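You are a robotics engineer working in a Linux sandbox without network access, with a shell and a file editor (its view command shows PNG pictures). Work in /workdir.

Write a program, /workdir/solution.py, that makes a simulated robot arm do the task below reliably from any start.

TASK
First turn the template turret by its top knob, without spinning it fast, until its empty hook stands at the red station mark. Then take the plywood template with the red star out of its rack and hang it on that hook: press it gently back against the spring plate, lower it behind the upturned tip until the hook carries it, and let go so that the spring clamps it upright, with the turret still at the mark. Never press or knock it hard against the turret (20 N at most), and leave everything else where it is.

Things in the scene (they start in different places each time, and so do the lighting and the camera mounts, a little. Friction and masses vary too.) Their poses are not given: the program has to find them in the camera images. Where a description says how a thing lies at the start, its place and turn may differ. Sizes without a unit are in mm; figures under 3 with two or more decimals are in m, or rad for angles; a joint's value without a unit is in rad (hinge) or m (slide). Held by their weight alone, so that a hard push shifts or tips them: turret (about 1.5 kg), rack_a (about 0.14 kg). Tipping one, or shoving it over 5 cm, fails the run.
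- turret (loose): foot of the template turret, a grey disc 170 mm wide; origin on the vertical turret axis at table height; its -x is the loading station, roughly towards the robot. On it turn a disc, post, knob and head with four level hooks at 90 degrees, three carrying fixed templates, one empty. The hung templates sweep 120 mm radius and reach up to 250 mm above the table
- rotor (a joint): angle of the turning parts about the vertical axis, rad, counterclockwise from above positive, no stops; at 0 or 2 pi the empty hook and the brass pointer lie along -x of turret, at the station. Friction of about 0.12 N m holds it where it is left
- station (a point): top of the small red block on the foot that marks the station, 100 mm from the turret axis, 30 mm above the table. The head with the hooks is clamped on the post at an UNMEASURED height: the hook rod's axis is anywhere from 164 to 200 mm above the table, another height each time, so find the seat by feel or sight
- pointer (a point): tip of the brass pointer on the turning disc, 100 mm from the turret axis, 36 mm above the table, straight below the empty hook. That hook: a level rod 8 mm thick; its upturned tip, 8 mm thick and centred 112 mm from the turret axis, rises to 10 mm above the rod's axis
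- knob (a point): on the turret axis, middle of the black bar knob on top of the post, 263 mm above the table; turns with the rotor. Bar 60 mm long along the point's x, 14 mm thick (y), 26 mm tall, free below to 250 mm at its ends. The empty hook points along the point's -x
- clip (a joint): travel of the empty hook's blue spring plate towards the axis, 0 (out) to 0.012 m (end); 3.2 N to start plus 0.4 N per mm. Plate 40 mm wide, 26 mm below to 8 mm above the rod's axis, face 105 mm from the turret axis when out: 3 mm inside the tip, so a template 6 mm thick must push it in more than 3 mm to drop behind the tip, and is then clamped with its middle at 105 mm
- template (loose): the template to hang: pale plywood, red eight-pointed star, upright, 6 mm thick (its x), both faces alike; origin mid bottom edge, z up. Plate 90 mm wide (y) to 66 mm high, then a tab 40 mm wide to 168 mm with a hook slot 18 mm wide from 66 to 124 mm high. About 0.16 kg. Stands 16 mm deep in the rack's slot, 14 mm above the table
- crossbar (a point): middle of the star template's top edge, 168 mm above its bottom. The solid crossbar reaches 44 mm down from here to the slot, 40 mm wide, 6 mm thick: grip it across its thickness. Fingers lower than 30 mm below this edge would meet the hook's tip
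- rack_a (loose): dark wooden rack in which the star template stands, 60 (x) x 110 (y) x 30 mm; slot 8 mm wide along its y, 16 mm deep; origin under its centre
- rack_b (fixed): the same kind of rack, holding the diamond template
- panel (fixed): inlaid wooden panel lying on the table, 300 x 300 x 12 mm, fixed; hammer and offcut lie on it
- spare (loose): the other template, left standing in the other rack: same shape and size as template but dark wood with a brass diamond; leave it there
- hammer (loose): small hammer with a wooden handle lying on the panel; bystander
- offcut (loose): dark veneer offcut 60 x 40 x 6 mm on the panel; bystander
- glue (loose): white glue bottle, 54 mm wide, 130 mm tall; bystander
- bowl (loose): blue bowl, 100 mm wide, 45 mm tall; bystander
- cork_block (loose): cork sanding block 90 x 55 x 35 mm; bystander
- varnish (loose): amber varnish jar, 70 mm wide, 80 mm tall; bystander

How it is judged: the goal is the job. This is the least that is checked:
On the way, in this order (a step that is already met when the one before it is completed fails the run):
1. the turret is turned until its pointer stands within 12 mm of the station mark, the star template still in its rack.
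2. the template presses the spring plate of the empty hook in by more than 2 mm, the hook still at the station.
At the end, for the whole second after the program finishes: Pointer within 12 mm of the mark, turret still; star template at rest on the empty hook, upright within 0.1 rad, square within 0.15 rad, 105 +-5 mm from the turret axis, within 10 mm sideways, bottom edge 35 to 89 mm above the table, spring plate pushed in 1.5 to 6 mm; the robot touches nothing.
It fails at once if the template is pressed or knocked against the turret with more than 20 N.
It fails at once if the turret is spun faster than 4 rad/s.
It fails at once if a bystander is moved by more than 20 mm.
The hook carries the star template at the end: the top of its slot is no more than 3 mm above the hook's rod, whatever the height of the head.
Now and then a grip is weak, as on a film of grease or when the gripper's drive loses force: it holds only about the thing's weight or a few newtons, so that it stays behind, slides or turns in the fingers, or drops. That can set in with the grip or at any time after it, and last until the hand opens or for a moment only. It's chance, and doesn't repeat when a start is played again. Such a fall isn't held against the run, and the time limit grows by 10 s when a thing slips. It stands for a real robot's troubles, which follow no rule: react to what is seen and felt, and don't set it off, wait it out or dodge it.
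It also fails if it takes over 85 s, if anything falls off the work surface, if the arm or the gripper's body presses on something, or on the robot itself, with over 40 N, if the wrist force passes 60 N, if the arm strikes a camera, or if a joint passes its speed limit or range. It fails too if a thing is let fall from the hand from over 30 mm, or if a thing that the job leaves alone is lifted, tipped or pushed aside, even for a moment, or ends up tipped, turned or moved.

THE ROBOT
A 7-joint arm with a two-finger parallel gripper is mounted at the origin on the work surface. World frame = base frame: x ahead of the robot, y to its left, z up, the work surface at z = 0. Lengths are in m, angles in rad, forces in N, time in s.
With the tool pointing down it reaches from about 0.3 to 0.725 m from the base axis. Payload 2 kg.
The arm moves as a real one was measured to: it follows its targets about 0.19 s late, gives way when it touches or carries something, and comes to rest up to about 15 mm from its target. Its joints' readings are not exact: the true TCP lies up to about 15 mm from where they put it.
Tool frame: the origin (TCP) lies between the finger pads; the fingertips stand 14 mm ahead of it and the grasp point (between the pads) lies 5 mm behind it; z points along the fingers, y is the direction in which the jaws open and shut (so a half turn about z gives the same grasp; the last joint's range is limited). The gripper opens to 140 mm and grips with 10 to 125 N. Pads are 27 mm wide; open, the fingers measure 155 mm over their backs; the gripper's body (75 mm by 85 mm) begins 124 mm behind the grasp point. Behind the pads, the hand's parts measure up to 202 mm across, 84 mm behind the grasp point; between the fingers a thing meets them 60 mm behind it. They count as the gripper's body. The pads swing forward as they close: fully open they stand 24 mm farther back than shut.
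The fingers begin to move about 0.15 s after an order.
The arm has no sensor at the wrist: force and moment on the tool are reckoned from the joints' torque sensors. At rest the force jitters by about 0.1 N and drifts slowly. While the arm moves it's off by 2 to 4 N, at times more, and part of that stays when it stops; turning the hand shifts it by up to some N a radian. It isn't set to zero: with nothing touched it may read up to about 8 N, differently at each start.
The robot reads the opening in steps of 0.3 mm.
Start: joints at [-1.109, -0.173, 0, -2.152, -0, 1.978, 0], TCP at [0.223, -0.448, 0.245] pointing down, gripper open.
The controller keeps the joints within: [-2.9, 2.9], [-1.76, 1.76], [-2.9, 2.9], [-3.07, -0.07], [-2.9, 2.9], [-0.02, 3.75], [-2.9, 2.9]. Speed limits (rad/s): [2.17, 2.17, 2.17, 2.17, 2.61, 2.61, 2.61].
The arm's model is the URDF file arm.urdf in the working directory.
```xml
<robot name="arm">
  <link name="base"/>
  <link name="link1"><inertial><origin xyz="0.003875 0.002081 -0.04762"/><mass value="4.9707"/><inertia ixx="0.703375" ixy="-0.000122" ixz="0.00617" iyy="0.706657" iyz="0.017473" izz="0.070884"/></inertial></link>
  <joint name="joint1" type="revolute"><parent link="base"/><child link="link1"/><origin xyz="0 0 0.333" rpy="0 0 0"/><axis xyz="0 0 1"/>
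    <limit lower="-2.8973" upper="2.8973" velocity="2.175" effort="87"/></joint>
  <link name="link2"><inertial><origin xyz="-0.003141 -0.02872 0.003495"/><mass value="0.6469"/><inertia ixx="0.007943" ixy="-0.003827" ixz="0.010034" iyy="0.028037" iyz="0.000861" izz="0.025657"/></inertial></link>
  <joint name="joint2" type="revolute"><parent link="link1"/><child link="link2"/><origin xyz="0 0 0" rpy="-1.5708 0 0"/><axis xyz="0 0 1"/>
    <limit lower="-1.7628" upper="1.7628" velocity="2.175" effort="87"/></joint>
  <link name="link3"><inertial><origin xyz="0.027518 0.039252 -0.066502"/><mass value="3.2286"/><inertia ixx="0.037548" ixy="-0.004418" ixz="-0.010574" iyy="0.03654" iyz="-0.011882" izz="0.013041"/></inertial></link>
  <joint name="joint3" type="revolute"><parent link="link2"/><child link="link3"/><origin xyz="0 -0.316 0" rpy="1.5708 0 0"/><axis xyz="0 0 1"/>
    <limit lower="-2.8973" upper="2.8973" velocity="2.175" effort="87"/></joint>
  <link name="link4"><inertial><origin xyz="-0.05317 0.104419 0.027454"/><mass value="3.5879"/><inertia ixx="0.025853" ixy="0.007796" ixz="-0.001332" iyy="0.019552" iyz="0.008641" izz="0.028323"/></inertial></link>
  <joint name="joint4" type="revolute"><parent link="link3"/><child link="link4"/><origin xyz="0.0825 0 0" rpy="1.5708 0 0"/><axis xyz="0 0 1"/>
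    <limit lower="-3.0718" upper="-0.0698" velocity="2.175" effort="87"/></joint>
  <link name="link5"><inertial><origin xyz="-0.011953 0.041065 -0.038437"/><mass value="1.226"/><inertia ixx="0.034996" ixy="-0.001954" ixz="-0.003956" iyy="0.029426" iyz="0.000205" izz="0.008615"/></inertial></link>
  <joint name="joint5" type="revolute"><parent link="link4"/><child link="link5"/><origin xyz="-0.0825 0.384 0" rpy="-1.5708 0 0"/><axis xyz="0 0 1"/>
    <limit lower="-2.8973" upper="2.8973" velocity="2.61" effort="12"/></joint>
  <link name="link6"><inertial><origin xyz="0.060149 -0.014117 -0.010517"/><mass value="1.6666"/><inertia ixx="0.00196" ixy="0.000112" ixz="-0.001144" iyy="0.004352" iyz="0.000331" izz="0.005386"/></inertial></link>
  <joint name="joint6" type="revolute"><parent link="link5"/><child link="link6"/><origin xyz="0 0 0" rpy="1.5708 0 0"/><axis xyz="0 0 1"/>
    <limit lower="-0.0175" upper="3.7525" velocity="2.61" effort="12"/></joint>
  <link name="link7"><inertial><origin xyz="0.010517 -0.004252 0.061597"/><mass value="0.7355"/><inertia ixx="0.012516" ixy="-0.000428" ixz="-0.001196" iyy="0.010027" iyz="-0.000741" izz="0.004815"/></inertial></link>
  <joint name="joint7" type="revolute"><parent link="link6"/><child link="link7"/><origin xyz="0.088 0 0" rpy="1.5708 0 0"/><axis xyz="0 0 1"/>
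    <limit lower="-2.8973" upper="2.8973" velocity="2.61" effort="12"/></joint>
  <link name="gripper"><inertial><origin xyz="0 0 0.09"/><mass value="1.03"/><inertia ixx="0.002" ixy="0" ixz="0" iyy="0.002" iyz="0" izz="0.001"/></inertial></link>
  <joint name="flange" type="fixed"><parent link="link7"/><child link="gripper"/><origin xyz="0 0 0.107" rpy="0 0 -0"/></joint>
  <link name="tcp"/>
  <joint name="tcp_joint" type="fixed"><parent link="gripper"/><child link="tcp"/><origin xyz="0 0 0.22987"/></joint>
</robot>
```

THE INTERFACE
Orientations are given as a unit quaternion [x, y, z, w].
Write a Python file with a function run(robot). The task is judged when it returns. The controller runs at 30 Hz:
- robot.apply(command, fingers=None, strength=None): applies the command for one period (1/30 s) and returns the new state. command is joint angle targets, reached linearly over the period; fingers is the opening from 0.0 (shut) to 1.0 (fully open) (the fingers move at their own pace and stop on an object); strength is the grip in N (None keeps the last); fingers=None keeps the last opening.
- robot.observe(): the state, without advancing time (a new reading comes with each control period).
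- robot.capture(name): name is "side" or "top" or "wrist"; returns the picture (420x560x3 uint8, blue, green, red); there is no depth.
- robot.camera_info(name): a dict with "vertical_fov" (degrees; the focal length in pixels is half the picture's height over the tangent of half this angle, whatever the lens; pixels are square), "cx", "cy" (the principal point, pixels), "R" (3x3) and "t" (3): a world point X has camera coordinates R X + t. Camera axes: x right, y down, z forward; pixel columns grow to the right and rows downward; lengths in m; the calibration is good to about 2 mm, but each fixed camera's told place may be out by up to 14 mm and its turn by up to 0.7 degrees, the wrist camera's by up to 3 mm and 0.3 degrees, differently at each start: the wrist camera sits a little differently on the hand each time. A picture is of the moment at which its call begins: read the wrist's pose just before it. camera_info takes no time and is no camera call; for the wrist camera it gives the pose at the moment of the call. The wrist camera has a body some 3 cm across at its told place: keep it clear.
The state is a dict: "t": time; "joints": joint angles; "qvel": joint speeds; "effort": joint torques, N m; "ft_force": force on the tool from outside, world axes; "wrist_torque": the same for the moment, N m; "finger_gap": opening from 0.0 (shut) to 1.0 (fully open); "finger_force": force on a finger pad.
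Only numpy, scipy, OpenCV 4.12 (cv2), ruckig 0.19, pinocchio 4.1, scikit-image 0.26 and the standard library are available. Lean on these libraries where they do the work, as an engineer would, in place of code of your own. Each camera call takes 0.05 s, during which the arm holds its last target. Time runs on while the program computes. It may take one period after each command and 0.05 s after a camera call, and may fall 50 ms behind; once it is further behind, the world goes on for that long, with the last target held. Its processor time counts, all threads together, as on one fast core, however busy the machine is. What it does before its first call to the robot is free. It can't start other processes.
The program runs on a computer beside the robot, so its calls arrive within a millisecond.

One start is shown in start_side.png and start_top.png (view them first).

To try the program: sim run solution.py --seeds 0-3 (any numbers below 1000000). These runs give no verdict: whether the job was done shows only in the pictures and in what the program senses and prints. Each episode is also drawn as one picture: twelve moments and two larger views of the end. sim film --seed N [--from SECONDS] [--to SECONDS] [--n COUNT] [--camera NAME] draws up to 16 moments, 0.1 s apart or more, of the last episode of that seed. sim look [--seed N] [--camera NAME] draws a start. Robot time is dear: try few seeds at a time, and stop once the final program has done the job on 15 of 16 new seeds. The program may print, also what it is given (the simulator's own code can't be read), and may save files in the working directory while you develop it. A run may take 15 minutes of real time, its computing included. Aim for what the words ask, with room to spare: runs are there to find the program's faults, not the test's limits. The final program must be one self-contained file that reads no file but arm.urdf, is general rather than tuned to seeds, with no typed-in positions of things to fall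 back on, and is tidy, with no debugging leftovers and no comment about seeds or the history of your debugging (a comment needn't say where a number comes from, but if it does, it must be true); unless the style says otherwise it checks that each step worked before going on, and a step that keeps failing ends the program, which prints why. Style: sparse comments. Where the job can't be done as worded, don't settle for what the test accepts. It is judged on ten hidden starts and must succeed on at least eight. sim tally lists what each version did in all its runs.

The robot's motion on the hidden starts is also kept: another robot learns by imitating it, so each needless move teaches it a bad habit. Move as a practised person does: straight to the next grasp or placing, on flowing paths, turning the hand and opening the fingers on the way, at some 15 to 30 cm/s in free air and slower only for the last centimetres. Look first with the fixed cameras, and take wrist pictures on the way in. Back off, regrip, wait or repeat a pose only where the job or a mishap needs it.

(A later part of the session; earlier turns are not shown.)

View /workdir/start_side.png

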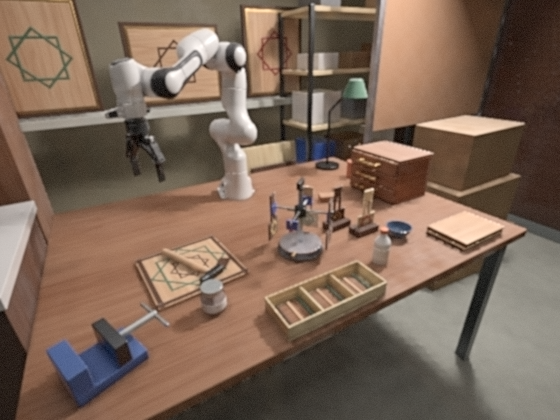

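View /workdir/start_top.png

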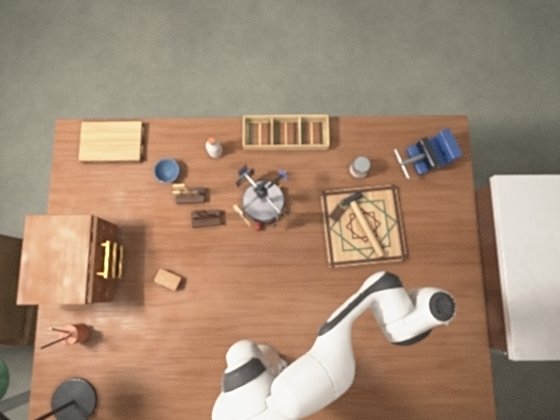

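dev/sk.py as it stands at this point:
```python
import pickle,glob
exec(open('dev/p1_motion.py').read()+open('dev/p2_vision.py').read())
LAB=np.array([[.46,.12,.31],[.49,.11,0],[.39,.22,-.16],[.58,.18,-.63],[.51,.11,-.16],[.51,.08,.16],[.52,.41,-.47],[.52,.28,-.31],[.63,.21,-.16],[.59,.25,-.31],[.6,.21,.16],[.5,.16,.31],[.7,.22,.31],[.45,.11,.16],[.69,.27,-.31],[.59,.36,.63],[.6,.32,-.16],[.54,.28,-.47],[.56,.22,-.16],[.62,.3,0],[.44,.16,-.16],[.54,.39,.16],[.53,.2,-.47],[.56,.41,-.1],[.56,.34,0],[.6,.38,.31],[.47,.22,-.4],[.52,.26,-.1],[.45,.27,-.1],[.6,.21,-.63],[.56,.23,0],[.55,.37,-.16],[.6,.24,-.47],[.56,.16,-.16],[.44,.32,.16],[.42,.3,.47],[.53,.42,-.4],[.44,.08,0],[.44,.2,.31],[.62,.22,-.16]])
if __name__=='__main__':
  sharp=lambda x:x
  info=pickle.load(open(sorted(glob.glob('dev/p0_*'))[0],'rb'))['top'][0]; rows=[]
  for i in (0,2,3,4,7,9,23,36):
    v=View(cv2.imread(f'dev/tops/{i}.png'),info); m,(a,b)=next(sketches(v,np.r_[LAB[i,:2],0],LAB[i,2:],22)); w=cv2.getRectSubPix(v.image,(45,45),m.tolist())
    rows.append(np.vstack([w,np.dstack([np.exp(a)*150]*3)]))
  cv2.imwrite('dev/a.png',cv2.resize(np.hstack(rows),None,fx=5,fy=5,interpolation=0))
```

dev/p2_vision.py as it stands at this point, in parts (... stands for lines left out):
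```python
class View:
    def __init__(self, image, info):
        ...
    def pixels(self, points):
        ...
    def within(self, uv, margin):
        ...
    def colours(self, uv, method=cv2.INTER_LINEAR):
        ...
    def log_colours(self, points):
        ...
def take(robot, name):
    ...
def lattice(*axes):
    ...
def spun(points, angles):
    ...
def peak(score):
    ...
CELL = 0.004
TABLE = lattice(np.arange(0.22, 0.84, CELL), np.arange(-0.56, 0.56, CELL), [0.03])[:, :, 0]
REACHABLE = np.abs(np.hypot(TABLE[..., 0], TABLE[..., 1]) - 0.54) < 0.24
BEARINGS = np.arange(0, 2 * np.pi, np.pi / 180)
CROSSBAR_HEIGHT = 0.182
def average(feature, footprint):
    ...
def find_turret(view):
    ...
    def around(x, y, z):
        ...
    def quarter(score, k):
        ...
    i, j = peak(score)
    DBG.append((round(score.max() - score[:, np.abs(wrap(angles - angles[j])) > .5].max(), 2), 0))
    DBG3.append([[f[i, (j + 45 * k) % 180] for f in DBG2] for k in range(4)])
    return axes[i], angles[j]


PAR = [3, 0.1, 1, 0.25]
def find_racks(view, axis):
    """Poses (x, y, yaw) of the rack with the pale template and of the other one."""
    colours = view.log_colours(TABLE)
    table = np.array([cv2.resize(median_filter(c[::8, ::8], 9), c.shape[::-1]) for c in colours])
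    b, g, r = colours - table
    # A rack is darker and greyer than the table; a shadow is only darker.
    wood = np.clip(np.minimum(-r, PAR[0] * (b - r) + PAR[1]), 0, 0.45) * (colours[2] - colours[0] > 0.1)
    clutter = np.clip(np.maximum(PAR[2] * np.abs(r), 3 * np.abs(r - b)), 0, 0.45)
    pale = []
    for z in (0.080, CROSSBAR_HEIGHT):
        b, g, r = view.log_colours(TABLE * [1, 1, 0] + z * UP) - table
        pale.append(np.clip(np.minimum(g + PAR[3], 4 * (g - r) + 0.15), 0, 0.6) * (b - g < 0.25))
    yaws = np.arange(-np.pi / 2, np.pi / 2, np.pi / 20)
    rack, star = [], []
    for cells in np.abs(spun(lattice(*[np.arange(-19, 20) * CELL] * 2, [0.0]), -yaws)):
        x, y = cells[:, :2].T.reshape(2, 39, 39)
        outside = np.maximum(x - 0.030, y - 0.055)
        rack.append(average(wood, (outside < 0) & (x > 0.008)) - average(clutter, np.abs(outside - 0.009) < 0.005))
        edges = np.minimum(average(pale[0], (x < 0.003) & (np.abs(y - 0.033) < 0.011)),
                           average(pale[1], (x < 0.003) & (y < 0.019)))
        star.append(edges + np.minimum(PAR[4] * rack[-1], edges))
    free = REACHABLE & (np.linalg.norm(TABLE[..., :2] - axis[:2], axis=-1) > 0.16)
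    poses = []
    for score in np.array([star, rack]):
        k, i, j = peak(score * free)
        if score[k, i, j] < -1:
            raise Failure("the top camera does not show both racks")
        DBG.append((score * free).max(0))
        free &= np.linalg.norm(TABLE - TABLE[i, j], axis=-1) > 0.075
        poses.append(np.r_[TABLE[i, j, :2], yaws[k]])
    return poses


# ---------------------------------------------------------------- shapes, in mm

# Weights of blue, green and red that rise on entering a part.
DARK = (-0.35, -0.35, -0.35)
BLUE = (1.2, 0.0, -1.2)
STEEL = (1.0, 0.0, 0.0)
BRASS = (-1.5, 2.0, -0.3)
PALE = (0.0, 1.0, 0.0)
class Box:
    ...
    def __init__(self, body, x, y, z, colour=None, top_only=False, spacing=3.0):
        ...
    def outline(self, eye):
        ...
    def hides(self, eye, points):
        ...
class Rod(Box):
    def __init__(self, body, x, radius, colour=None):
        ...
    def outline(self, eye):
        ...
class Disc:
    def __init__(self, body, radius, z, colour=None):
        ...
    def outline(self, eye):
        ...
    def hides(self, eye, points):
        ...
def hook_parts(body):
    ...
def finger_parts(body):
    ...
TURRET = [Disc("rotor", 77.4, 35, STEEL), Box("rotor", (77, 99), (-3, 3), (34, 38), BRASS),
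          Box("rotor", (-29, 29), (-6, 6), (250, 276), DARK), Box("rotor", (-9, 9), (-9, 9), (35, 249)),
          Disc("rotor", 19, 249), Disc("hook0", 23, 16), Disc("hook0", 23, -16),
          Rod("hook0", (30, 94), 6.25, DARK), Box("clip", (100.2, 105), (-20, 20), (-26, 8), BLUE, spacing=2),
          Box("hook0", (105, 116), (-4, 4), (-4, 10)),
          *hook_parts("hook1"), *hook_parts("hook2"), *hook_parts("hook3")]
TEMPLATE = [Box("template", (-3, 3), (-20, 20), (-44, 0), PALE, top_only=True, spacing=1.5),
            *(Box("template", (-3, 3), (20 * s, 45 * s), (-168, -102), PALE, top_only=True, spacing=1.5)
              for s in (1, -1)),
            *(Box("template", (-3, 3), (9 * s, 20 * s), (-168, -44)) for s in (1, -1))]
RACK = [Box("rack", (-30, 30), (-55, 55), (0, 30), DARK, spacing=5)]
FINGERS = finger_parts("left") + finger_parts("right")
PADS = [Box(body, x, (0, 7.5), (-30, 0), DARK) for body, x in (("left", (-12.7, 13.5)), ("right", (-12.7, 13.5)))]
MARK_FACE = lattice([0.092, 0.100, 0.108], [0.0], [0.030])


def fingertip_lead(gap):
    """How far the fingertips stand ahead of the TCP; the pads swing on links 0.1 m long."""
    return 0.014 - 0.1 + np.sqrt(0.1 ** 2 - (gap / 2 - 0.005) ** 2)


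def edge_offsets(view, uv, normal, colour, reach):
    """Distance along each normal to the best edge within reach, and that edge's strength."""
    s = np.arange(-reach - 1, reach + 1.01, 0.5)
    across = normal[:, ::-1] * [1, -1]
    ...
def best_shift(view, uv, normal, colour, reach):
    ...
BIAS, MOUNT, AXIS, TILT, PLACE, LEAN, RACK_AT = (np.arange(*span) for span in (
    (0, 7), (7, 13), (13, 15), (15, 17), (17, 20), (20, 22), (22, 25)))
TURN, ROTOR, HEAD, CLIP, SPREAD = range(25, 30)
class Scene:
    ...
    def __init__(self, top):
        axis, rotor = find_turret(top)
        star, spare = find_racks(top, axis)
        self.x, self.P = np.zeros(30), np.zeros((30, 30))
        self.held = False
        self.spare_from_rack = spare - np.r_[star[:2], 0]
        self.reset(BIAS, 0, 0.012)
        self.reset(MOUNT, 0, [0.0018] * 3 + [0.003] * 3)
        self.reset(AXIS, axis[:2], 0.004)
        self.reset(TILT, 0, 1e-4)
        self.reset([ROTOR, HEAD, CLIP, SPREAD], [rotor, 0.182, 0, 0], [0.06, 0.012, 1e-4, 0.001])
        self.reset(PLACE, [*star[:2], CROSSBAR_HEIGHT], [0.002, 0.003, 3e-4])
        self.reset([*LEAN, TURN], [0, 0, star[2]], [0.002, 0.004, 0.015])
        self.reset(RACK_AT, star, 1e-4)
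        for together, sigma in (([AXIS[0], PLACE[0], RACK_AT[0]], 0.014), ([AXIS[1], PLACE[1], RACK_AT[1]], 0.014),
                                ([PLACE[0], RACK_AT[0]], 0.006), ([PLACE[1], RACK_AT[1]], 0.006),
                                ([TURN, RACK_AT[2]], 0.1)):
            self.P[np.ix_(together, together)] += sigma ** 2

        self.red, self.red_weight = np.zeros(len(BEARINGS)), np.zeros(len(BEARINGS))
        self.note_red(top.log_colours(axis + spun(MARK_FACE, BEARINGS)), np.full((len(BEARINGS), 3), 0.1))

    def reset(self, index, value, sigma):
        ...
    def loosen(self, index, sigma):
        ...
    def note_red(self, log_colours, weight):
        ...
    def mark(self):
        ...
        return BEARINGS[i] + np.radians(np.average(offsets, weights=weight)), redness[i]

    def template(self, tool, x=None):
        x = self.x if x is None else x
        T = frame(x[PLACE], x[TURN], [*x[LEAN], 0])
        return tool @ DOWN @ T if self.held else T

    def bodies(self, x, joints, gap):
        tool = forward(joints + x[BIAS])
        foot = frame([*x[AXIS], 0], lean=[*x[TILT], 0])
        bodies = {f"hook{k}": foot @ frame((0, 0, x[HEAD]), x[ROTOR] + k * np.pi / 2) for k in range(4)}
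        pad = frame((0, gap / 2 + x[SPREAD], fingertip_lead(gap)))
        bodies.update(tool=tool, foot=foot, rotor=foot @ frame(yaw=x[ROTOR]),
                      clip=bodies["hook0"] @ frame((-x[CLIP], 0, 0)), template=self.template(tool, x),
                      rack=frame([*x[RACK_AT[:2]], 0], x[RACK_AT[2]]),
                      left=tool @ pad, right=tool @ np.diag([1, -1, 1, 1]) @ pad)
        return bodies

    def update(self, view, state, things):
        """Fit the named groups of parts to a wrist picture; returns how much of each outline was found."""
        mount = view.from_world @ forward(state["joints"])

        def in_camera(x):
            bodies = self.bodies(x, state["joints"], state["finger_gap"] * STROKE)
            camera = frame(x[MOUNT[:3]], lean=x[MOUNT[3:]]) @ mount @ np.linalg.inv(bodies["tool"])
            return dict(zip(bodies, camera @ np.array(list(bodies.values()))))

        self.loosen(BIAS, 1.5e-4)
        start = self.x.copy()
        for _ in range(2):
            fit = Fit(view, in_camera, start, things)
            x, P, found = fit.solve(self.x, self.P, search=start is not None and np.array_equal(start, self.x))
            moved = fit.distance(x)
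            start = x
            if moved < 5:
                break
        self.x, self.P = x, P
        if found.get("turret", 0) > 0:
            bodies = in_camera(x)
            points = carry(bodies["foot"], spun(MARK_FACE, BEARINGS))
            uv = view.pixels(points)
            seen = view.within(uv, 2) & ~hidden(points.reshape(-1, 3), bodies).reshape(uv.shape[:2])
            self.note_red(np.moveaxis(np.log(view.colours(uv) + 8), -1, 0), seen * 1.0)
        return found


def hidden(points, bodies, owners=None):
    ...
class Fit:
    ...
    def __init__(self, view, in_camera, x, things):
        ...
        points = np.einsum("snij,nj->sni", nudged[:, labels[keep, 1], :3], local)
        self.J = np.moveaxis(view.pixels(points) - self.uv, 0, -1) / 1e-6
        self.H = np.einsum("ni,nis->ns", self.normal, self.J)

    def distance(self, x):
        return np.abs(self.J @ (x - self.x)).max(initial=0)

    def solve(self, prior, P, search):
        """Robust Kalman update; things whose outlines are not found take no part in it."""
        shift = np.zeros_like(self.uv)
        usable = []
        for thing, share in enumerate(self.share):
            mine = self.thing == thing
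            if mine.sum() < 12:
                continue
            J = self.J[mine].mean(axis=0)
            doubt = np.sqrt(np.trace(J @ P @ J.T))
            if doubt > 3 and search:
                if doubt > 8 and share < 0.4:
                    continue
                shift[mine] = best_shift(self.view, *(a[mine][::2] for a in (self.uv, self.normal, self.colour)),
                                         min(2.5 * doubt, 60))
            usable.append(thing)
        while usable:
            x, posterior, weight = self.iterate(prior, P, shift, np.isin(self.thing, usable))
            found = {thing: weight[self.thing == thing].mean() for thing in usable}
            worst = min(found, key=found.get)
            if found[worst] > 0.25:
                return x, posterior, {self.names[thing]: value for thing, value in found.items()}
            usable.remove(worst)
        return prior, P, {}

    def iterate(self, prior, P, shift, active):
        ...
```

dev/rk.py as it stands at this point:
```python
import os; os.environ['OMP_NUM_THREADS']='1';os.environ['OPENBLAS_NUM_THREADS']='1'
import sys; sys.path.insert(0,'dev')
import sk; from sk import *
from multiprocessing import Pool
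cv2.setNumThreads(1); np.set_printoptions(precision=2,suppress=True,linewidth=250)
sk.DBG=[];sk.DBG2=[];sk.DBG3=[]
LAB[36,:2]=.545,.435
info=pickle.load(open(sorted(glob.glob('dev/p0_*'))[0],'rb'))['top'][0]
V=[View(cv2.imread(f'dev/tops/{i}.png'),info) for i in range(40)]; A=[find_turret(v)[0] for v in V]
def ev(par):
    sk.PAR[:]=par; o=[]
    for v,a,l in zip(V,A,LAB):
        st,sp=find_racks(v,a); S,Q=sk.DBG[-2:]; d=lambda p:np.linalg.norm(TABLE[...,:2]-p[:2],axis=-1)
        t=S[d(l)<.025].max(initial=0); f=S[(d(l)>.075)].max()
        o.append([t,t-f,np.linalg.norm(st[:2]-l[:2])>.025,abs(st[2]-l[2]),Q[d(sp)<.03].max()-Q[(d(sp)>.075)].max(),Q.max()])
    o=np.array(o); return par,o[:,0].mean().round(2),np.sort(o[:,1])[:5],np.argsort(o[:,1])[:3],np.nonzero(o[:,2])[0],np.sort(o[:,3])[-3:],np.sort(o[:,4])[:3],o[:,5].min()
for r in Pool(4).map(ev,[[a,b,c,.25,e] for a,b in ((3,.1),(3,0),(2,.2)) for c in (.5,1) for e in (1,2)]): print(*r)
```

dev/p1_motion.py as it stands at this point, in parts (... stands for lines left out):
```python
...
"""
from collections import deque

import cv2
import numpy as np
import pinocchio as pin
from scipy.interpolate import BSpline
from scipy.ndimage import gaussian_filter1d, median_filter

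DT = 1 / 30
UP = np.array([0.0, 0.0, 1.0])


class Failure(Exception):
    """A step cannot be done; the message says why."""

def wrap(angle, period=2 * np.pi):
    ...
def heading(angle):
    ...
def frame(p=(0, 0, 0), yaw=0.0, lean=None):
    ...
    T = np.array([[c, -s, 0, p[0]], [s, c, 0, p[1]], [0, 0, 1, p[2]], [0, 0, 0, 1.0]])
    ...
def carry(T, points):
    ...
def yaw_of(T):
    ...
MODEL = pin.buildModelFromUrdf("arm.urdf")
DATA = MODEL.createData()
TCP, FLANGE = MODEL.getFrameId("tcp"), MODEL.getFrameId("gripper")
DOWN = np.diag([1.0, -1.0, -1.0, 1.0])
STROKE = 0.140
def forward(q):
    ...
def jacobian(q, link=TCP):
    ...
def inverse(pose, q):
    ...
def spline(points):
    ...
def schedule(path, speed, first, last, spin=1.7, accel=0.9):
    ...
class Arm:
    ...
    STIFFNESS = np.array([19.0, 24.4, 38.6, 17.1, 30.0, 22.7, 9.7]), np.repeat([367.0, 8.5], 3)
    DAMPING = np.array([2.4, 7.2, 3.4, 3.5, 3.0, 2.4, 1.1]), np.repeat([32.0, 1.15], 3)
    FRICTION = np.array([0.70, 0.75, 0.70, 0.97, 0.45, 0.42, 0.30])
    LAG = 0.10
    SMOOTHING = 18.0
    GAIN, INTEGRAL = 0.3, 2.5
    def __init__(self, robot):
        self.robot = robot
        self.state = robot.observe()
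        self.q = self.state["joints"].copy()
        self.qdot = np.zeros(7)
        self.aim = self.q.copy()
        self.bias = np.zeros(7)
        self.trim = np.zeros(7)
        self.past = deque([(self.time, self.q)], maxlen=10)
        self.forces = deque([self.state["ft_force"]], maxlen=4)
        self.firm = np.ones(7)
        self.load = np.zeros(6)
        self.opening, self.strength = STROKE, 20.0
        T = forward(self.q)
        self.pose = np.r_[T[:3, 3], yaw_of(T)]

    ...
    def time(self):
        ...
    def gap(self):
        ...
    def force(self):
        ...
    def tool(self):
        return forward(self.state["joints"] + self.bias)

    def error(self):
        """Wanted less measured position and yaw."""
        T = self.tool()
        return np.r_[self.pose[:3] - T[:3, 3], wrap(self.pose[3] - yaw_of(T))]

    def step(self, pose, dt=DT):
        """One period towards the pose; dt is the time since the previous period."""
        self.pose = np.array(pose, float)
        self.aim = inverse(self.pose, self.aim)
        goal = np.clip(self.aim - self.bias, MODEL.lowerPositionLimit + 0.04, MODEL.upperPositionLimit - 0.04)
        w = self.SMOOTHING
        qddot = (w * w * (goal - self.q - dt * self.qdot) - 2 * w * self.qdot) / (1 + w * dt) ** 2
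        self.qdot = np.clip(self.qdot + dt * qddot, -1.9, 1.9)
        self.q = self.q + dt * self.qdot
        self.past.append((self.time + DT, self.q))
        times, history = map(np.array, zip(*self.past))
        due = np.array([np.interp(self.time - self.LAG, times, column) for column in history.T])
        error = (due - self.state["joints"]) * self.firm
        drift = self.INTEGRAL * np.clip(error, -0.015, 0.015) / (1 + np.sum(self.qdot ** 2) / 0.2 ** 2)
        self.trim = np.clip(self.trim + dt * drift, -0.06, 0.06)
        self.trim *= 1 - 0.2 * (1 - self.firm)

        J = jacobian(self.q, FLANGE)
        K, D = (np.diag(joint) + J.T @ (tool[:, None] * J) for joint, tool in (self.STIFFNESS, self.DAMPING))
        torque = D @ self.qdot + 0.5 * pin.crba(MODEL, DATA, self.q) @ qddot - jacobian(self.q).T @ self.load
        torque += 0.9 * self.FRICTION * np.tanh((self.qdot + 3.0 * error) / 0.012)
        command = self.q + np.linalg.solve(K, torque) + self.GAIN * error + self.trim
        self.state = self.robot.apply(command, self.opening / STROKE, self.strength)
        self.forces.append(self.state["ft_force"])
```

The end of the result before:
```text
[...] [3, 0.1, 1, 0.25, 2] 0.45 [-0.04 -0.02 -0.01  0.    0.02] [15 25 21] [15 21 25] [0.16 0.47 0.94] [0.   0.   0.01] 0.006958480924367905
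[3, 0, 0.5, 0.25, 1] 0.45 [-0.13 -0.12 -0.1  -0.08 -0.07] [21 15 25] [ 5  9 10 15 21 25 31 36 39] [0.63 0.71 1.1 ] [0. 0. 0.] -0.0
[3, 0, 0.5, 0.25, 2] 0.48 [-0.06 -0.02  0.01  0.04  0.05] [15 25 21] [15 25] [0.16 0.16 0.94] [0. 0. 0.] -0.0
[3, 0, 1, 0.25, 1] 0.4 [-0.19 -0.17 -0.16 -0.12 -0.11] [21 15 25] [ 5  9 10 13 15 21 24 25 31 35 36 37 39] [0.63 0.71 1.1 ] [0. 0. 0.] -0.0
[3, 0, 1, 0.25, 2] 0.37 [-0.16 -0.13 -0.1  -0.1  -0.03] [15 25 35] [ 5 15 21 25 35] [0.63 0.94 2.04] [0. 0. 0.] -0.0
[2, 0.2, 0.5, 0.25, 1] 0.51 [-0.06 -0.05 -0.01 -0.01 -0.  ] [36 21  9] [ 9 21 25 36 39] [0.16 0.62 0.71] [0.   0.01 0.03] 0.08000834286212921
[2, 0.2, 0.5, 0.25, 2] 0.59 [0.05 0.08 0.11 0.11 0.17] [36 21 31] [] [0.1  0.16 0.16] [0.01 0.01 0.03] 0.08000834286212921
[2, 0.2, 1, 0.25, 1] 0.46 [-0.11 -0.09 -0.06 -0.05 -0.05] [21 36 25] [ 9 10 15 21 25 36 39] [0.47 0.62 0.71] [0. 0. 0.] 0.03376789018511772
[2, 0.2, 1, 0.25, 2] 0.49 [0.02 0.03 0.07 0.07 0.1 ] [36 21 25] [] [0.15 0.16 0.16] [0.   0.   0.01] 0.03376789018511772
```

```bash
cd /workdir; python - <<'E'
s=open('dev/p2_vision.py').read()
s=s.replace("3 * np.abs(r - b)), 0, 0.45)","PAR[5] * np.abs(r - b)), 0, 0.45)")
open('dev/p2_vision.py','w').write(s)
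s=open('dev/rk.py').read()
s=s.replace("[[a,b,c,.25,e] for a,b in ((3,.1),(3,0),(2,.2)) for c in (.5,1) for e in (1,2)]","[[a,b,c,.25,e,f] for a,b in ((2,.2),(2,.3),(1.5,.4)) for c,f in ((.5,3),(.5,1.5),(.8,1.5),(.3,2)) for e in (2,3)]")
open('dev/rk.py','w').write(s)
E
python dev/rk.py
```

```text
[2, 0.2, 0.5, 0.25, 2, 3] 0.59 [0.05 0.08 0.11 0.11 0.17] [36 21 31] [] [0.1  0.16 0.16] [0.01 0.01 0.03] 0.08000834286212921
[2, 0.2, 0.5, 0.25, 3, 3] 0.66 [0.05 0.11 0.15 0.16 0.18] [36 28 21] [] [0.16 0.16 0.32] [0.01 0.01 0.03] 0.08000834286212921
[2, 0.2, 0.5, 0.25, 2, 1.5] 0.66 [0.01 0.04 0.05 0.06 0.08] [21  5 36] [] [0.16 0.16 0.32] [0.02 0.03 0.03] 0.12027177214622498
[2, 0.2, 0.5, 0.25, 3, 1.5] 0.73 [-0.08 -0.01  0.05  0.09  0.11] [21 26 10] [21 26] [0.16 0.32 0.71] [0.02 0.03 0.03] 0.12027177214622498
[2, 0.2, 0.8, 0.25, 2, 1.5] 0.58 [-0.01 -0.01  0.01  0.02  0.02] [ 5 21 25] [ 5 21] [0.1  0.16 0.63] [0.01 0.01 0.01] 0.07737188041210175
[2, 0.2, 0.8, 0.25, 3, 1.5] 0.63 [-0.03 -0.01  0.02  0.03  0.08] [35 21 38] [21 35] [0.16 0.32 0.47] [0.01 0.01 0.01] 0.07737188041210175
[2, 0.2, 0.3, 0.25, 2, 2] 0.69 [0.07 0.07 0.08 0.09 0.15] [36 26 21] [] [0.16 0.16 0.32] [0.02 0.03 0.04] 0.1535443663597107
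[2, 0.2, 0.3, 0.25, 3, 2] 0.77 [0.01 0.02 0.07 0.11 0.15] [21 26 10] [] [0.16 0.16 0.32] [0.02 0.03 0.03] 0.1535443663597107
[2, 0.3, 0.5, 0.25, 2, 3] 0.64 [0.05 0.12 0.14 0.14 0.15] [36 27 31] [] [0.1  0.16 0.16] [0.02 0.02 0.03] 0.1398349106311798
[2, 0.3, 0.5, 0.25, 3, 3] 0.72 [0.06 0.12 0.14 0.15 0.15] [36  9 26] [] [0.16 0.16 0.32] [0.02 0.02 0.03] 0.1398349106311798
[2, 0.3, 0.5, 0.25, 2, 1.5] 0.7 [-0.01 -0.01  0.03  0.07  0.09] [21 36 26] [21 36] [0.16 0.32 1.81] [0.01 0.03 0.05] 0.18075883388519287
[2, 0.3, 0.5, 0.25, 3, 1.5] 0.79 [-0.06 -0.05  0.03  0.08  0.11] [26 21 10] [21 26] [0.16 0.71 1.57] [0.01 0.01 0.03] 0.18075883388519287
[2, 0.3, 0.8, 0.25, 2, 1.5] 0.63 [-0.04  0.04  0.05  0.06  0.07] [36 21 38] [36] [0.15 0.16 1.81] [0.02 0.02 0.03] 0.13195641338825226
[2, 0.3, 0.8, 0.25, 3, 1.5] 0.69 [-0.05  0.02  0.03  0.09  0.11] [21 38 36] [21] [0.15 0.16 0.32] [0.02 0.02 0.03] 0.13195641338825226
[2, 0.3, 0.3, 0.25, 2, 2] 0.73 [0.03 0.03 0.05 0.08 0.11] [36 26 21] [] [0.16 0.16 0.32] [0.02 0.04 0.05] 0.20193523168563843
[2, 0.3, 0.3, 0.25, 3, 2] 0.81 [-0.04  0.04  0.05  0.09  0.09] [26 21 10] [26] [0.47 0.71 1.57] [0.   0.02 0.04] 0.20193523168563843
[1.5, 0.4, 0.5, 0.25, 2, 3] 0.67 [-0.03  0.04  0.11  0.13  0.14] [36 27 31] [36] [0.16 0.32 1.5 ] [0.01 0.02 0.02] 0.1536647379398346
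[1.5, 0.4, 0.5, 0.25, 3, 3] 0.75 [-0.03  0.07  0.07  0.09  0.09] [36  9 27] [36] [0.32 0.32 1.66] [0.01 0.02 0.02] 0.1536647379398346
[1.5, 0.4, 0.5, 0.25, 2, 1.5] 0.73 [-0.08 -0.    0.    0.03  0.06] [36 21 26] [21 36] [0.16 0.32 1.81] [0.02 0.03 0.05] 0.21490342915058136
[1.5, 0.4, 0.5, 0.25, 3, 1.5] 0.81 [-0.09 -0.07 -0.03 -0.02  0.04] [26 21 36] [10 21 26 36] [1.25 1.57 1.81] [0.02 0.02 0.03] 0.21490342915058136
[1.5, 0.4, 0.8, 0.25, 2, 1.5] 0.65 [-0.11 -0.01  0.01  0.04  0.05] [36 21 27] [21 36] [0.15 0.32 1.81] [0.04 0.04 0.05] 0.1676083654165268
[1.5, 0.4, 0.8, 0.25, 3, 1.5] 0.73 [-0.08 -0.03 -0.02  0.01  0.02] [36 21 26] [21 26 36] [1.19 1.57 1.81] [0.   0.04 0.04] 0.1676083654165268
[1.5, 0.4, 0.3, 0.25, 2, 2] 0.76 [-0.04  0.01  0.05  0.07  0.07] [36 26 27] [36] [0.32 0.32 1.81] [0.02 0.02 0.03] 0.21973305940628052
[1.5, 0.4, 0.3, 0.25, 3, 2] 0.83 [-0.07 -0.01 -0.01  0.03  0.06] [26 10 21] [10 21 26] [0.71 1.25 1.57] [0.02 0.02 0.03] 0.21973305940628052
```

```bash
cd /workdir; python - <<'E'
import re
s=open('dev/p2_vision.py').read()
a=s.index("PAR = ["); b=s.index("# ---------------------------------------------------------------- shapes")
s=s[:a]+'''def find_racks(view, axis):
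    """Poses (x, y, yaw) of the rack with the pale template and of the other one."""
    colours = view.log_colours(TABLE)
    table = np.array([cv2.resize(median_filter(c[::8, ::8], 9), c.shape[::-1]) for c in colours])
    b, g, r = colours - table
    # A rack is darker and greyer than the table; a shadow is only darker.
    dark = np.clip(-r, 0, 0.55) * (colours[2] - colours[0] > 0.1)
    wood = np.clip(np.minimum(dark, 2 * (b - r) + 0.25), 0, 0.45)
    clutter = np.clip(np.maximum(0.5 * np.abs(r), 3 * np.abs(r - b)), 0, 0.45)
    pale = []
    for z in (0.080, CROSSBAR_HEIGHT):
        b, g, r = view.log_colours(TABLE * [1, 1, 0] + z * UP) - table
        pale.append(np.clip(np.minimum(g + 0.25, 4 * (g - r) + 0.15), 0, 0.6) * (b - g < 0.25))
    yaws = np.arange(-np.pi / 2, np.pi / 2, np.pi / 20)
    star, spare = [], []
    for cells in np.abs(spun(lattice(*[np.arange(-19, 20) * CELL] * 2, [0.0]), -yaws)):
        x, y = cells[:, :2].T.reshape(2, 39, 39)
        outside = np.maximum(x - 0.030, y - 0.055)
        around = average(clutter, np.abs(outside - 0.009) < 0.005)
        edges = np.minimum(average(pale[0], (x < 0.003) & (np.abs(y - 0.033) < 0.011)),
                           average(pale[1], (x < 0.003) & (y < 0.019)))
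        star.append(edges + np.minimum(2.5 * (average(wood, (outside < 0) & (x > 0.008)) - around), edges))
        spare.append(average((dark + wood) / 2, outside < 0) - around)
    free = REACHABLE & (np.linalg.norm(TABLE[..., :2] - axis[:2], axis=-1) > 0.16)
    poses = []
    for score in np.array([star, spare]):
        k, i, j = peak(score * free)
        if score[k, i, j] < 0.08:
            raise Failure("the top camera does not show both racks")
        free &= np.linalg.norm(TABLE - TABLE[i, j], axis=-1) > 0.075
        poses.append(np.r_[TABLE[i, j, :2], yaws[k]])
    return poses


'''+s[b:]
s='\n'.join(l for l in s.split('\n') if 'DBG' not in l)
s=s.replace('''        start = self.x.copy()
        for _ in range(2):
            fit = Fit(view, in_camera, start, things)
            x, P, found = fit.solve(self.x, self.P, search=start is not None and np.array_equal(start, self.x))
            moved = fit.distance(x)
            start = x
            if moved < 5:
                break
        self.x, self.P = x, P
        if found.get("turret", 0) > 0:
''','''        if "turret" in things and self.turret_seen:
            self.catch_rotor(view, in_camera(self.x))
        fit = Fit(view, in_camera, self.x, things)
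        x, P, found = fit.solve(self.x, self.P, search=True)
        if fit.distance(x) > 6:
            x, P, found = Fit(view, in_camera, x, {name: things[name] for name in found}).solve(self.x, self.P)
        self.x, self.P = x, P
        if "turret" in found:
            self.turret_seen = True
''')
s=s.replace("def solve(self, prior, P, search):","def solve(self, prior, P, search=False):")
s=s.replace("        self.held = False\n","        self.held = self.turret_seen = False\n")
s=s.replace('''    def update(self, view''','''    def catch_rotor(self, view, bodies):
        """Follow the blue plates if they show that the rotor is not where it was thought to be."""
        offsets = np.arange(-24, 25) * 0.03
        uv = view.pixels(carry(bodies["hook0"], spun(PLATE_TOPS, offsets)))
        b, _, r = np.moveaxis(np.log(view.colours(uv) + 8), -1, 0)
        blue = gaussian_filter1d((np.clip(b - r - 0.1, 0, 0.3) * view.within(uv, 1)).mean(axis=1), 1.0)
        if blue.max() > 0.05 and blue[len(offsets) // 2] < 0.7 * blue.max():
            self.reset([ROTOR], self.x[ROTOR] + offsets[np.argmax(blue)], 0.04)

    def update(self, view''')
s=s.replace("\n\n\ndef fingertip_lead","\nPLATE_TOPS = spun(lattice([0.1008], np.linspace(-0.018, 0.018, 8), [0.008]), np.arange(4) * np.pi / 2)\n\n\ndef fingertip_lead")
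s=s.replace('''PADS = [Box(body, x, (0, 7.5), (-30, 0), DARK) for body, x in (("left", (-12.7, 13.5)), ("right", (-12.7, 13.5)))]''','''PADS = [Box(body, (-12.7, 13.5), (0, 7.5), (-30, 0), DARK) for body in ("left", "right")]''')
s=s.replace('''    def bodies(self, x''','''    def set_template(self, T, tool, held, place_sigma, angle_sigma):
        self.held = held
        T = np.linalg.inv(tool @ DOWN) @ T if held else T
        self.reset(PLACE, T[:3, 3], place_sigma)
        self.reset([*LEAN, TURN], [*pin.log3(frame(yaw=-yaw_of(T))[:3, :3] @ T[:3, :3])[:2], yaw_of(T)], angle_sigma)

    def bodies(self, x''')
open('dev/p2_vision.py','w').write(s)

s=open('dev/p1_motion.py').read()
s=s.replace('''    def step(self, pose, dt=DT):
        """One period towards the pose; dt is the time since the previous period."""
''','''    def step(self, pose, clock):
        """One period towards the pose, which is the one planned for the time clock."""
        dt = max(clock - self.past[-1][0], DT / 2)
''').replace("self.past.append((self.time + DT, self.q))","self.past.append((clock, self.q))")
s=s.replace('''        error = (due - self.state["joints"]) * self.firm
''','''        self.behind = jacobian(self.q)[:3] @ (due - self.state["joints"])
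        error = (due - self.state["joints"]) * self.firm
''').replace("        self.load = np.zeros(6)\n","        self.load = np.zeros(6)\n        self.behind = np.zeros(3)\n")
s=s.replace("median_filter\n","median_filter\nfrom scipy.spatial.distance import cdist\n",1)
open('dev/p1_motion.py','w').write(s)
E
cat > dev/p3_job.py <<'E'

# ---------------------------------------------------------------- the job

SPEED = 0.28
KNOB_HEIGHT = 0.262
GRIP_DEPTH = 0.010      # of the TCP below the template's top edge
SLOT_TOP = 0.044        # below the top edge
SEAT_RADIUS, PRESS_RADIUS, PLATE_RADIUS = 0.105, 0.1025, 0.108      # of the template's middle
ENTRY_LIFT = 0.014      # of the slot's top above the rod while the tip passes through
WEIGHT = 1.6
EVERYTHING = {"turret": TURRET, "template": TEMPLATE, "rack": RACK}


def offset(vector):
    return np.r_[vector, 0.0]


def route(start, leave, vias, arrive, goal):
    """Path that runs straight for half of the vectors leave and arrive at its ends and is rounded between."""
    head = [] if leave is None else [start + offset(0.02 * leave), start + offset(leave)]
    tail = [] if arrive is None else [goal + offset(arrive), goal + offset(0.02 * arrive)]
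    return spline([start, *head, *vias, *tail, goal])


class Job:
    def __init__(self, robot):
        self.robot = robot
        self.scene = Scene(take(robot, "top"))
        self.arm = Arm(robot)
        self.watched, self.interval = {}, 0.25
        self.looked, self.seen = -1.0, {}
        self.before_look = None
        self.look({"pads": PADS})

    # ------------------------------------------------------------ moving and looking

    def look(self, things):
        state = self.arm.state
        if self.before_look:
            self.before_look()
        found = self.scene.update(take(self.robot, "wrist"), state, things)
        self.looked = state["t"]
        self.seen.update({name: state["t"] for name in found})
        self.arm.state = self.robot.observe()
        return found

    def fresh(self, name, age=0.8):
        return self.arm.time - self.seen.get(name, -np.inf) < age

    def tick(self, pose_at):
        picture = self.watched and self.arm.time - self.looked > self.interval
        clock = self.arm.time + DT + (0.025 if picture else 0)
        self.arm.bias += 0.2 * (self.scene.x[BIAS] - self.arm.bias)
        self.arm.step(pose_at(clock), clock)
        if picture:
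            self.look(self.watched)

    def glide(self, path, goal=None, speed=SPEED, first=(0, 0), last=(0, 0), spin=1.7, stop=None):
        """Follow a path whose end moves with goal(). Returns False, after braking, if stop() cut it short."""
        poses = schedule(path, speed, first, last, spin)
        times = self.arm.time + DT * np.arange(len(poses))
        progress = np.cumsum(np.r_[0, np.linalg.norm(np.diff(poses, axis=0) * [1, 1, 1, 0.1], axis=1)])
        blend = np.sin(np.pi / 2 * np.minimum(progress / (0.7 * progress[-1] + 1e-9), 1)) ** 2
        shift = np.zeros(4)

        def pose_at(clock):
            return np.array([np.interp(clock, times, column) for column in (poses + np.outer(blend, shift)).T])

        while self.arm.time < times[-1]:
            if goal:
                shift += 0.2 * (goal() - path[-1] - shift)
            self.tick(pose_at)
            if stop and stop():
                return False
        return True

    def hold(self, seconds, goal=None, until=None):
        """Stay, or creep after goal(), for at most so long; returns whether until() came true."""
        end = self.arm.time + seconds
        while self.arm.time < end:
            if until and until():
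                return True
            pose = self.arm.pose + (0.2 * (goal() - self.arm.pose) if goal else 0)
            self.tick(lambda clock: pose)
        return bool(until and until())

    def near(self, pose, tolerance):
        T = self.arm.tool()
        return np.linalg.norm(pose[:3] - T[:3, 3]) < tolerance and abs(wrap(pose[3] - yaw_of(T))) < 0.04

    def close(self, width, strength, goal):
        """Shut the fingers; returns whether they stopped on something of this width."""
        arm = self.arm
        arm.opening, arm.strength = 0.0, strength
        gaps = deque([np.inf], maxlen=3)

        def stopped():
            gaps.append(arm.gap)
            return np.ptp(gaps) < 0.0005 and (arm.state["finger_force"] > 3 or arm.gap < width + 0.004)

        self.hold(0.2, goal)
        self.hold(1.0, goal, stopped)
        return abs(arm.gap - width) < 0.0035

    def open(self, opening):
        self.arm.opening = opening
        if not self.hold(1.0, until=lambda: self.arm.gap > opening - 0.012):
            raise Failure("the fingers do not open")

    # ------------------------------------------------------------ turning the turret

    def turn_left(self):
        return wrap(self.scene.mark()[0] - self.scene.x[ROTOR])

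    def knob_pose(self, yaw):
        """The grip on the two ends of the knob that is nearest to the given yaw."""
        x = self.scene.x
        return np.r_[x[AXIS], KNOB_HEIGHT, yaw + wrap(x[ROTOR] + np.pi / 2 - yaw, np.pi)]

    def knob_plan(self):
        """The yaw at which to grip, such that the last joint has room for the whole turn."""
        middle = np.arctan2(*self.scene.x[AXIS][::-1])
        turn = self.turn_left()
        return self.knob_pose(middle - np.sign(turn) * min(abs(turn) / 2, 0.8))[3]

    def reach_knob(self):
        arm, yaw = self.arm, self.knob_plan()
        goal = self.knob_pose(yaw)
        via = arm.pose + 0.25 * (goal - arm.pose)
        via[2] = KNOB_HEIGHT + 0.10
        self.watched = EVERYTHING

        def unsure():
            height = arm.pose[2] - KNOB_HEIGHT
            distance = np.linalg.norm(arm.pose[:2] - self.scene.x[AXIS])
            if distance < 0.06:
                arm.opening = 0.086
            return distance < 0.02 and height < 0.06 and not self.fresh("turret")

        if not self.glide(route(arm.pose, None, [via], 0.11 * UP, goal), lambda: self.knob_pose(yaw),
                          last=(0.025, 0.08), stop=unsure):
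            raise Failure("the wrist camera does not find the turret")

    def turn_once(self):
        """Grip the knob and turn towards the mark, until there or until the knob slips."""
        arm, scene = self.arm, self.scene
        yaw = arm.pose[3]
        self.watched = {}
        self.hold(0.8, lambda: self.knob_pose(yaw), lambda: self.near(self.knob_pose(yaw), 0.003))
        arm.firm = np.eye(7)[6]
        if not self.close(0.060, 30, lambda: self.knob_pose(yaw)):
            return
        grip = first_grip = yaw_of(arm.tool()) - scene.x[ROTOR]
        hand = yaw_of(arm.tool())

        def predict():
            nonlocal hand
            turned = wrap(yaw_of(arm.tool()) - hand)
            hand += turned
            scene.x[ROTOR] += turned
            scene.loosen([ROTOR], 0.02)
            scene.loosen(AXIS, 0.0005)
            scene.reset(TILT, 0, 0.004)

        turn = self.turn_left()
        end = arm.pose[3] + turn

        def goal():
            return np.r_[scene.x[AXIS], KNOB_HEIGHT, end + wrap(hand + self.turn_left() - end)]

        def slipped():
            return abs(wrap(hand - scene.x[ROTOR] - first_grip)) > 0.2 or abs(arm.gap - 0.060) > 0.006

        self.watched, self.before_look = {"turret": TURRET}, predict
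        if self.glide(spline([arm.pose, goal()]), goal, spin=1.4, stop=slipped):
            self.hold(1.0, goal, lambda: abs(wrap(goal()[3] - yaw_of(arm.tool()))) < 0.015)
        else:
            self.hold(0.3)

    def turn_turret(self):
        arm, scene = self.arm, self.scene
        self.reach_knob()
        for _ in range(4):
            self.turn_once()
            self.interval, arm.opening = 0.15, 0.090
            self.open(0.090)
            self.before_look, self.interval = None, 0.25
            arm.firm = np.ones(7)
            scene.reset(TILT, 0, 5e-4)
            scene.loosen([ROTOR, *AXIS], [0.01, 0.001, 0.001])
            if "turret" in self.look({"turret": TURRET}) and scene.mark()[1] > 0.12 and abs(self.turn_left()) < 0.05:
                return
            print("the pointer is not at the mark yet: gripping the knob again")
            self.glide(spline([arm.pose, self.knob_pose(self.knob_plan())]))
        raise Failure("the turret cannot be turned to the mark")

    # ------------------------------------------------------------ taking the template

    def crossbar_pose(self, yaw):
        x = self.scene.x
        return np.r_[x[PLACE] - GRIP_DEPTH * UP, yaw + wrap(x[TURN] + np.pi / 2 - yaw, np.pi)]

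    def reach_template(self, leave):
        arm = self.arm
        yaw = self.crossbar_pose(arm.pose[3])[3]
        self.watched = EVERYTHING
        clear = arm.pose[2] + 0.03

        def unsure():
            if arm.pose[2] > clear:
                arm.opening = 0.034
            away = arm.pose[:3] - self.crossbar_pose(yaw)[:3]
            return np.linalg.norm(away) < 0.045 and not self.fresh("template")

        if not self.glide(route(arm.pose, leave, [], 0.10 * UP, self.crossbar_pose(yaw)),
                          lambda: self.crossbar_pose(yaw), last=(0.03, 0.08), stop=unsure):
            raise Failure("the wrist camera does not find the star template")

    def grip_template(self):
        arm, scene = self.arm, self.scene
        yaw = arm.pose[3]
        self.watched = {}
        self.hold(0.8, lambda: self.crossbar_pose(yaw), lambda: self.near(self.crossbar_pose(yaw), 0.003))
        if not self.close(0.006, 60, lambda: self.crossbar_pose(yaw)):
            return False
        scene.set_template(scene.template(None), arm.tool(), True, [0.001, 0.001, 0.001], [0.01, 0.006, 0.006])
        scene.x[[PLACE[1], LEAN[1]]] = 0
        scene.x[TURN] -= wrap(scene.x[TURN] - np.pi / 2, np.pi)
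        return True

    # ------------------------------------------------------------ hanging it

    def hook_pose(self, yaw, radius, lift):
        """Tool pose that puts the top of the held template's slot so far out and above the rod."""
        x = self.scene.x
        yaw = yaw + wrap(x[ROTOR] + np.pi / 2 - yaw, np.pi)
        slot = carry(self.scene.template(frame(yaw=yaw) @ DOWN), -SLOT_TOP * UP)
        return np.r_[np.r_[x[AXIS], x[HEAD] + 0.004 + lift] + radius * heading(x[ROTOR]) - slot, yaw]

    def clear_route(self, start, goal, arrive):
        """The shortest of some paths that keeps the held template clear of the spare and the hung ones."""
        x, spare = self.scene.x, self.scene.spare_from_rack
        width = lattice([0.0], np.linspace(-0.045, 0.045, 7), [0.0]).reshape(-1, 3)
        tops = np.vstack([np.r_[x[RACK_AT[:2]] + spare[:2], CROSSBAR_HEIGHT] + spun(width, spare[2:])[0],
                          np.r_[x[AXIS], x[HEAD] + 0.048] + np.vstack(
                              spun(width + [SEAT_RADIUS, 0, 0], x[ROTOR] + np.arange(1, 4) * np.pi / 2))])
        ahead = goal + offset(arrive) - start
        side = offset(np.cross(UP, ahead[:3]) / np.linalg.norm(ahead[:2]))
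        level, high = max(0.245, goal[2]), 0.43
        choices = [(level, [])] + [(level, [start + along * ahead + aside * side]) for along in (0.05, 0.3, 0.6, 0.9)
                                   for aside in (-0.2, -0.14, -0.09, -0.05, 0.05, 0.09, 0.14, 0.2)]
        choices.append((high, [start, start + ahead]))
        best = np.inf, None
        for height, vias in choices:
            path = route(start, (height - start[2]) * UP, [np.r_[v[:2], height, v[3]] for v in vias], arrive, goal)
            poses = path[::5]
            edge = (poses[:, None, :3] + spun(width, poses[:, 3] + np.pi / 2)).reshape(-1, 3)
            above = np.maximum(edge[:, 2:] + GRIP_DEPTH - 0.168 - tops[:, 2], 0)
            room = np.hypot(cdist(edge[:, :2], tops[:, :2]), above).min(axis=1)
            reach = np.hypot(poses[:, 0], poses[:, 1])
            lack = max(min(0.045, room[:len(width)].min() - 0.003) - room.min(), 0) \
                + max(0.3 - reach.min(), 0) + max(reach.max() - max(reach[0], reach[-1]) - 0.01, 0)
            cost = np.linalg.norm(np.diff(path[:, :3], axis=0), axis=1).sum() + 40 * lack
            best = min(best, (cost, path), key=lambda item: item[0])
        return best[1]

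    def spring_load(self):
        """What the template's weight and the spring plate do to the tool at the planned pose."""
        x, pose = self.scene.x, self.arm.pose
        out = heading(x[ROTOR])
        travel = out @ (self.hook_pose(pose[3], PLATE_RADIUS, 0) - pose)[:3]
        aligned = np.linalg.norm(np.cross(out, np.r_[pose[:2] - x[AXIS], 0])) < 0.02
        push = aligned * np.interp(travel, [0, 0.0015, 0.012], [0, 3.8, 8.0]) * out
        return np.r_[push - WEIGHT * UP, np.cross(-0.055 * UP, push)]

    def hang(self):
        arm, scene = self.arm, self.scene
        yaw = self.hook_pose(arm.pose[3], PRESS_RADIUS, ENTRY_LIFT)[3]
        out = heading(scene.x[ROTOR])

        def pressed(lift=ENTRY_LIFT):
            return self.hook_pose(yaw, PRESS_RADIUS, lift)

        def predict():
            scene.loosen([PLACE[0], PLACE[2], LEAN[0]], [0.0005, 0.0005, 0.005])
            radius = out @ (arm.tool()[:3, 3] - self.hook_pose(yaw, 0, 0)[:3])
            if self.near(pressed(), 0.02):
                scene.reset([CLIP], max(PLATE_RADIUS - radius, 0), 0.001)
                scene.reset(TILT, 0, 0.002)

        def trouble():
            arm.load = self.spring_load()
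            return arm.gap < 0.003 or (self.near(pressed(), 0.025) and np.linalg.norm(arm.behind) > 0.009)

        self.watched, self.before_look = {"turret": TURRET, "template": TEMPLATE}, predict
        path = self.clear_route(arm.pose, pressed(), 0.075 * out)
        if not self.glide(path, pressed, first=(0.02, 0.10), last=(0.028, 0.035), stop=trouble):
            raise Failure("trouble")
        self.hold(0.8, pressed, lambda: self.near(pressed(), 0.0015))
        self.glide(spline([arm.pose, pressed(-0.007)]), speed=0.035)
        self.hold(0.3)
        seat = np.r_[self.hook_pose(yaw, SEAT_RADIUS, 0)[:2], arm.tool()[2, 3], yaw]
        arm.load, arm.firm = np.zeros(6), np.zeros(7)
        self.hold(0.25, lambda: seat)
        self.watched, self.before_look = {}, None
        self.open(0.028)
        scene.set_template(scene.template(arm.tool()), None, False, 0.002, 0.02)
        scene.reset([CLIP], 0.003, 0.001)
        self.watched = {"turret": TURRET, "template": TEMPLATE}
        arm.firm = np.ones(7)
        self.glide(route(arm.pose, 0.06 * UP, [], None, arm.pose + offset(0.07 * UP + 0.03 * out)))
        self.hold(0.2)

    def run(self):
        self.turn_turret()
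        self.reach_template(0.08 * UP)
        if not self.grip_template():
            raise Failure("no grip")
        self.hang()


def run(robot):
    try:
        Job(robot).run()
    except Failure as failure:
        print("stopped:", failure)
E
cat > dev/logger.py <<'E'


# ---- development logging
import pickle as _p, time as _t, traceback as _tb, sys as _sys
_run = run
class _R:
    def __init__(s, r): s.r=r; s.log=[]; s.pics=[]; s.job=None
    def observe(s): return s.r.observe()
    def camera_info(s,n): return s.r.camera_info(n)
    def capture(s,n):
        st=s.r.observe(); i=s.r.camera_info(n); im=s.r.capture(n); s.pics.append(dict(n=n,s=st,i=i,im=im)); return im
    def apply(s,c,f=None,g=None):
        fr=_sys._getframe(); names=[]
        while fr: names.append(fr.f_code.co_name); fr=fr.f_back
        c,f,g=_fault(s,c,f,g,names)
        st=s.r.apply(c,f,g); a=s.job.arm
        s.log.append(dict(s=st,c=c,f=f,pose=a.pose.copy(),bias=a.bias.copy(),ref=a.q.copy(),behind=a.behind.copy(),load=a.load.copy(),x=s.job.scene.x.copy(),held=s.job.scene.held,at='/'.join(names[3:5][::-1]))); return st
def _fault(s,c,f,g,names): return c,f,g
#FAULT
def run(robot):
    r=_R(robot); look=Job.look
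    def _look(self,things):
        r.job=self; f=look(self,things); r.pics[-1].update(x=self.scene.x.copy(),P=self.scene.P.copy(),held=self.scene.held,found=f,things=list(things),mark=self.scene.mark()); return f
    Job.look=_look
    try: _run(r)
    except Exception: print(_tb.format_exc())
    Job.look=look
    name='dev/runs/%d.pkl'%int(_t.time()*1000); end=robot.observe()['t']
    r.capture('side'); r.capture('top'); r.capture('wrist')
    _p.dump((r.log,r.pics,r.job and r.job.scene.spare_from_rack),open(name,'wb')); print(name,'t=%.1f'%end)
E
mkdir -p dev/runs; cat > dev/build.sh <<'E'
cd /workdir; cat dev/p1_motion.py dev/p2_vision.py dev/p3_job.py > solution.py; cat solution.py dev/logger.py > dev/logged.py
E
sh dev/build.sh; sim run dev/logged.py --seeds 0
```

```text
seed 0: ran (16.5 s, 0.37 s of it while the program computed)
  peaks (forces smoothed over 0.04 s; joint_speed as a share of its limit): {'wrist_N': 7.78, 'joint_speed': 0.6}
  printed:
    dev/runs/1799222858343.pkl t=15.1
seed 0 drawn, picture: /workdir/pics/film_5_0.png
1 run
```

```bash
cd /workdir; cat > dev/an.py <<'E'
import os; os.environ['OMP_NUM_THREADS']='1';os.environ['OPENBLAS_NUM_THREADS']='1'
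import sys,pickle,glob; sys.path.insert(0,'.')
from solution import *
import solution
np.set_printoptions(precision=1,suppress=True,linewidth=220,floatmode='fixed')
def load(k):
    f=k if k.endswith('pkl') else sorted(glob.glob('dev/runs/*.pkl'))[int(k)]
    return pickle.load(open(f,'rb'))
def table(log,t0=0,t1=99,n=3):
    for l in log[::n]:
        s=l['s']
        if not t0<=s['t']<=t1: continue
        T=forward(s['joints']+l['bias']); x=l['x']; Rr=frame(yaw=x[ROTOR])[:3,:3].T
        print('%5.2f'%s['t'],'%-22s'%l['at'],'ref',l['pose'][:3]*1e3,'%.2f'%l['pose'][3],'hook',Rr@(T[:3,3]-np.r_[x[AXIS],x[HEAD]])*1e3,'beh',Rr@l['behind']*1e3,'F',Rr@s['ft_force'],'gap %.1f %.0f'%(s['finger_gap']*140,s['finger_force']))
def looks(pics,t0=0,t1=99):
    for p in pics:
        if 'x' in p and t0<=p['s']['t']<=t1:
            x=p['x']; print('%5.2f'%p['s']['t'],' '.join('%s%.2f'%(k[:2],v) for k,v in p['found'].items()).ljust(20),'ax',x[[*AXIS,HEAD,CLIP]]*1e3,x[TILT]*1e3,'rot %.3f mk %.3f/%.2f'%(x[ROTOR],*p['mark']),'tem',x[PLACE]*1e3,(x[[*LEAN,TURN]]*1e3).round(),'mnt',x[MOUNT[:3]]*1e3)
def overlay(p,z=2):
    v=View(p['im'],p['i']); im=cv2.resize(p['im'],None,fx=z,fy=z,interpolation=cv2.INTER_CUBIC)
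    if 'x' in p:
        sc=Scene.__new__(Scene); sc.held=p['held']; st=p['s']; mount=v.from_world@forward(st['joints'])
        def inc(x):
            b=sc.bodies(x,st['joints'],st['finger_gap']*STROKE); c=frame(x[MOUNT[:3]],lean=x[MOUNT[3:]])@mount@np.linalg.inv(b['tool']); return {k:c@T for k,T in b.items()}
        f=Fit(v,inc,p['x'],dict(turret=TURRET,template=TEMPLATE,rack=RACK))
        for u in f.uv: im[int((u[1]+.5)*z),int((u[0]+.5)*z)]=(0,255,0)
    return im
def sheet(pics,ts,box=(130,90,400,290),z=2,cols=3,name='dev/a.png'):
    W=[p for p in pics if p['n']=='wrist']; ims=[]
    for t in ts:
        p=min(W,key=lambda p:abs(p['s']['t']-t)); im=overlay(p,z)[box[1]*z:box[3]*z,box[0]*z:box[2]*z].copy(); ims.append(cv2.putText(im,'%.2f'%p['s']['t'],(5,20),0,.7,(0,255,255),2))
    while len(ims)%cols: ims.append(ims[0]*0)
    cv2.imwrite(name,np.vstack([np.hstack(ims[i:i+cols]) for i in range(0,len(ims),cols)]))
if __name__=='__main__':
    log,pics,_=load(sys.argv[1]); a=[float(v) for v in sys.argv[2:4]] or [0,99]
    table(log,*a,int(sys.argv[4]) if len(sys.argv)>4 else 3); looks(pics,*a)
E
python dev/an.py -1; python -c "
import sys; sys.path.insert(0,'dev')
from an import *
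sheet(load('-1')[1],[5,8,8.6,9.7,10.5,11.5,12,12.5,13.2,14,14.6,15],(150,100,380,280),3)"
```

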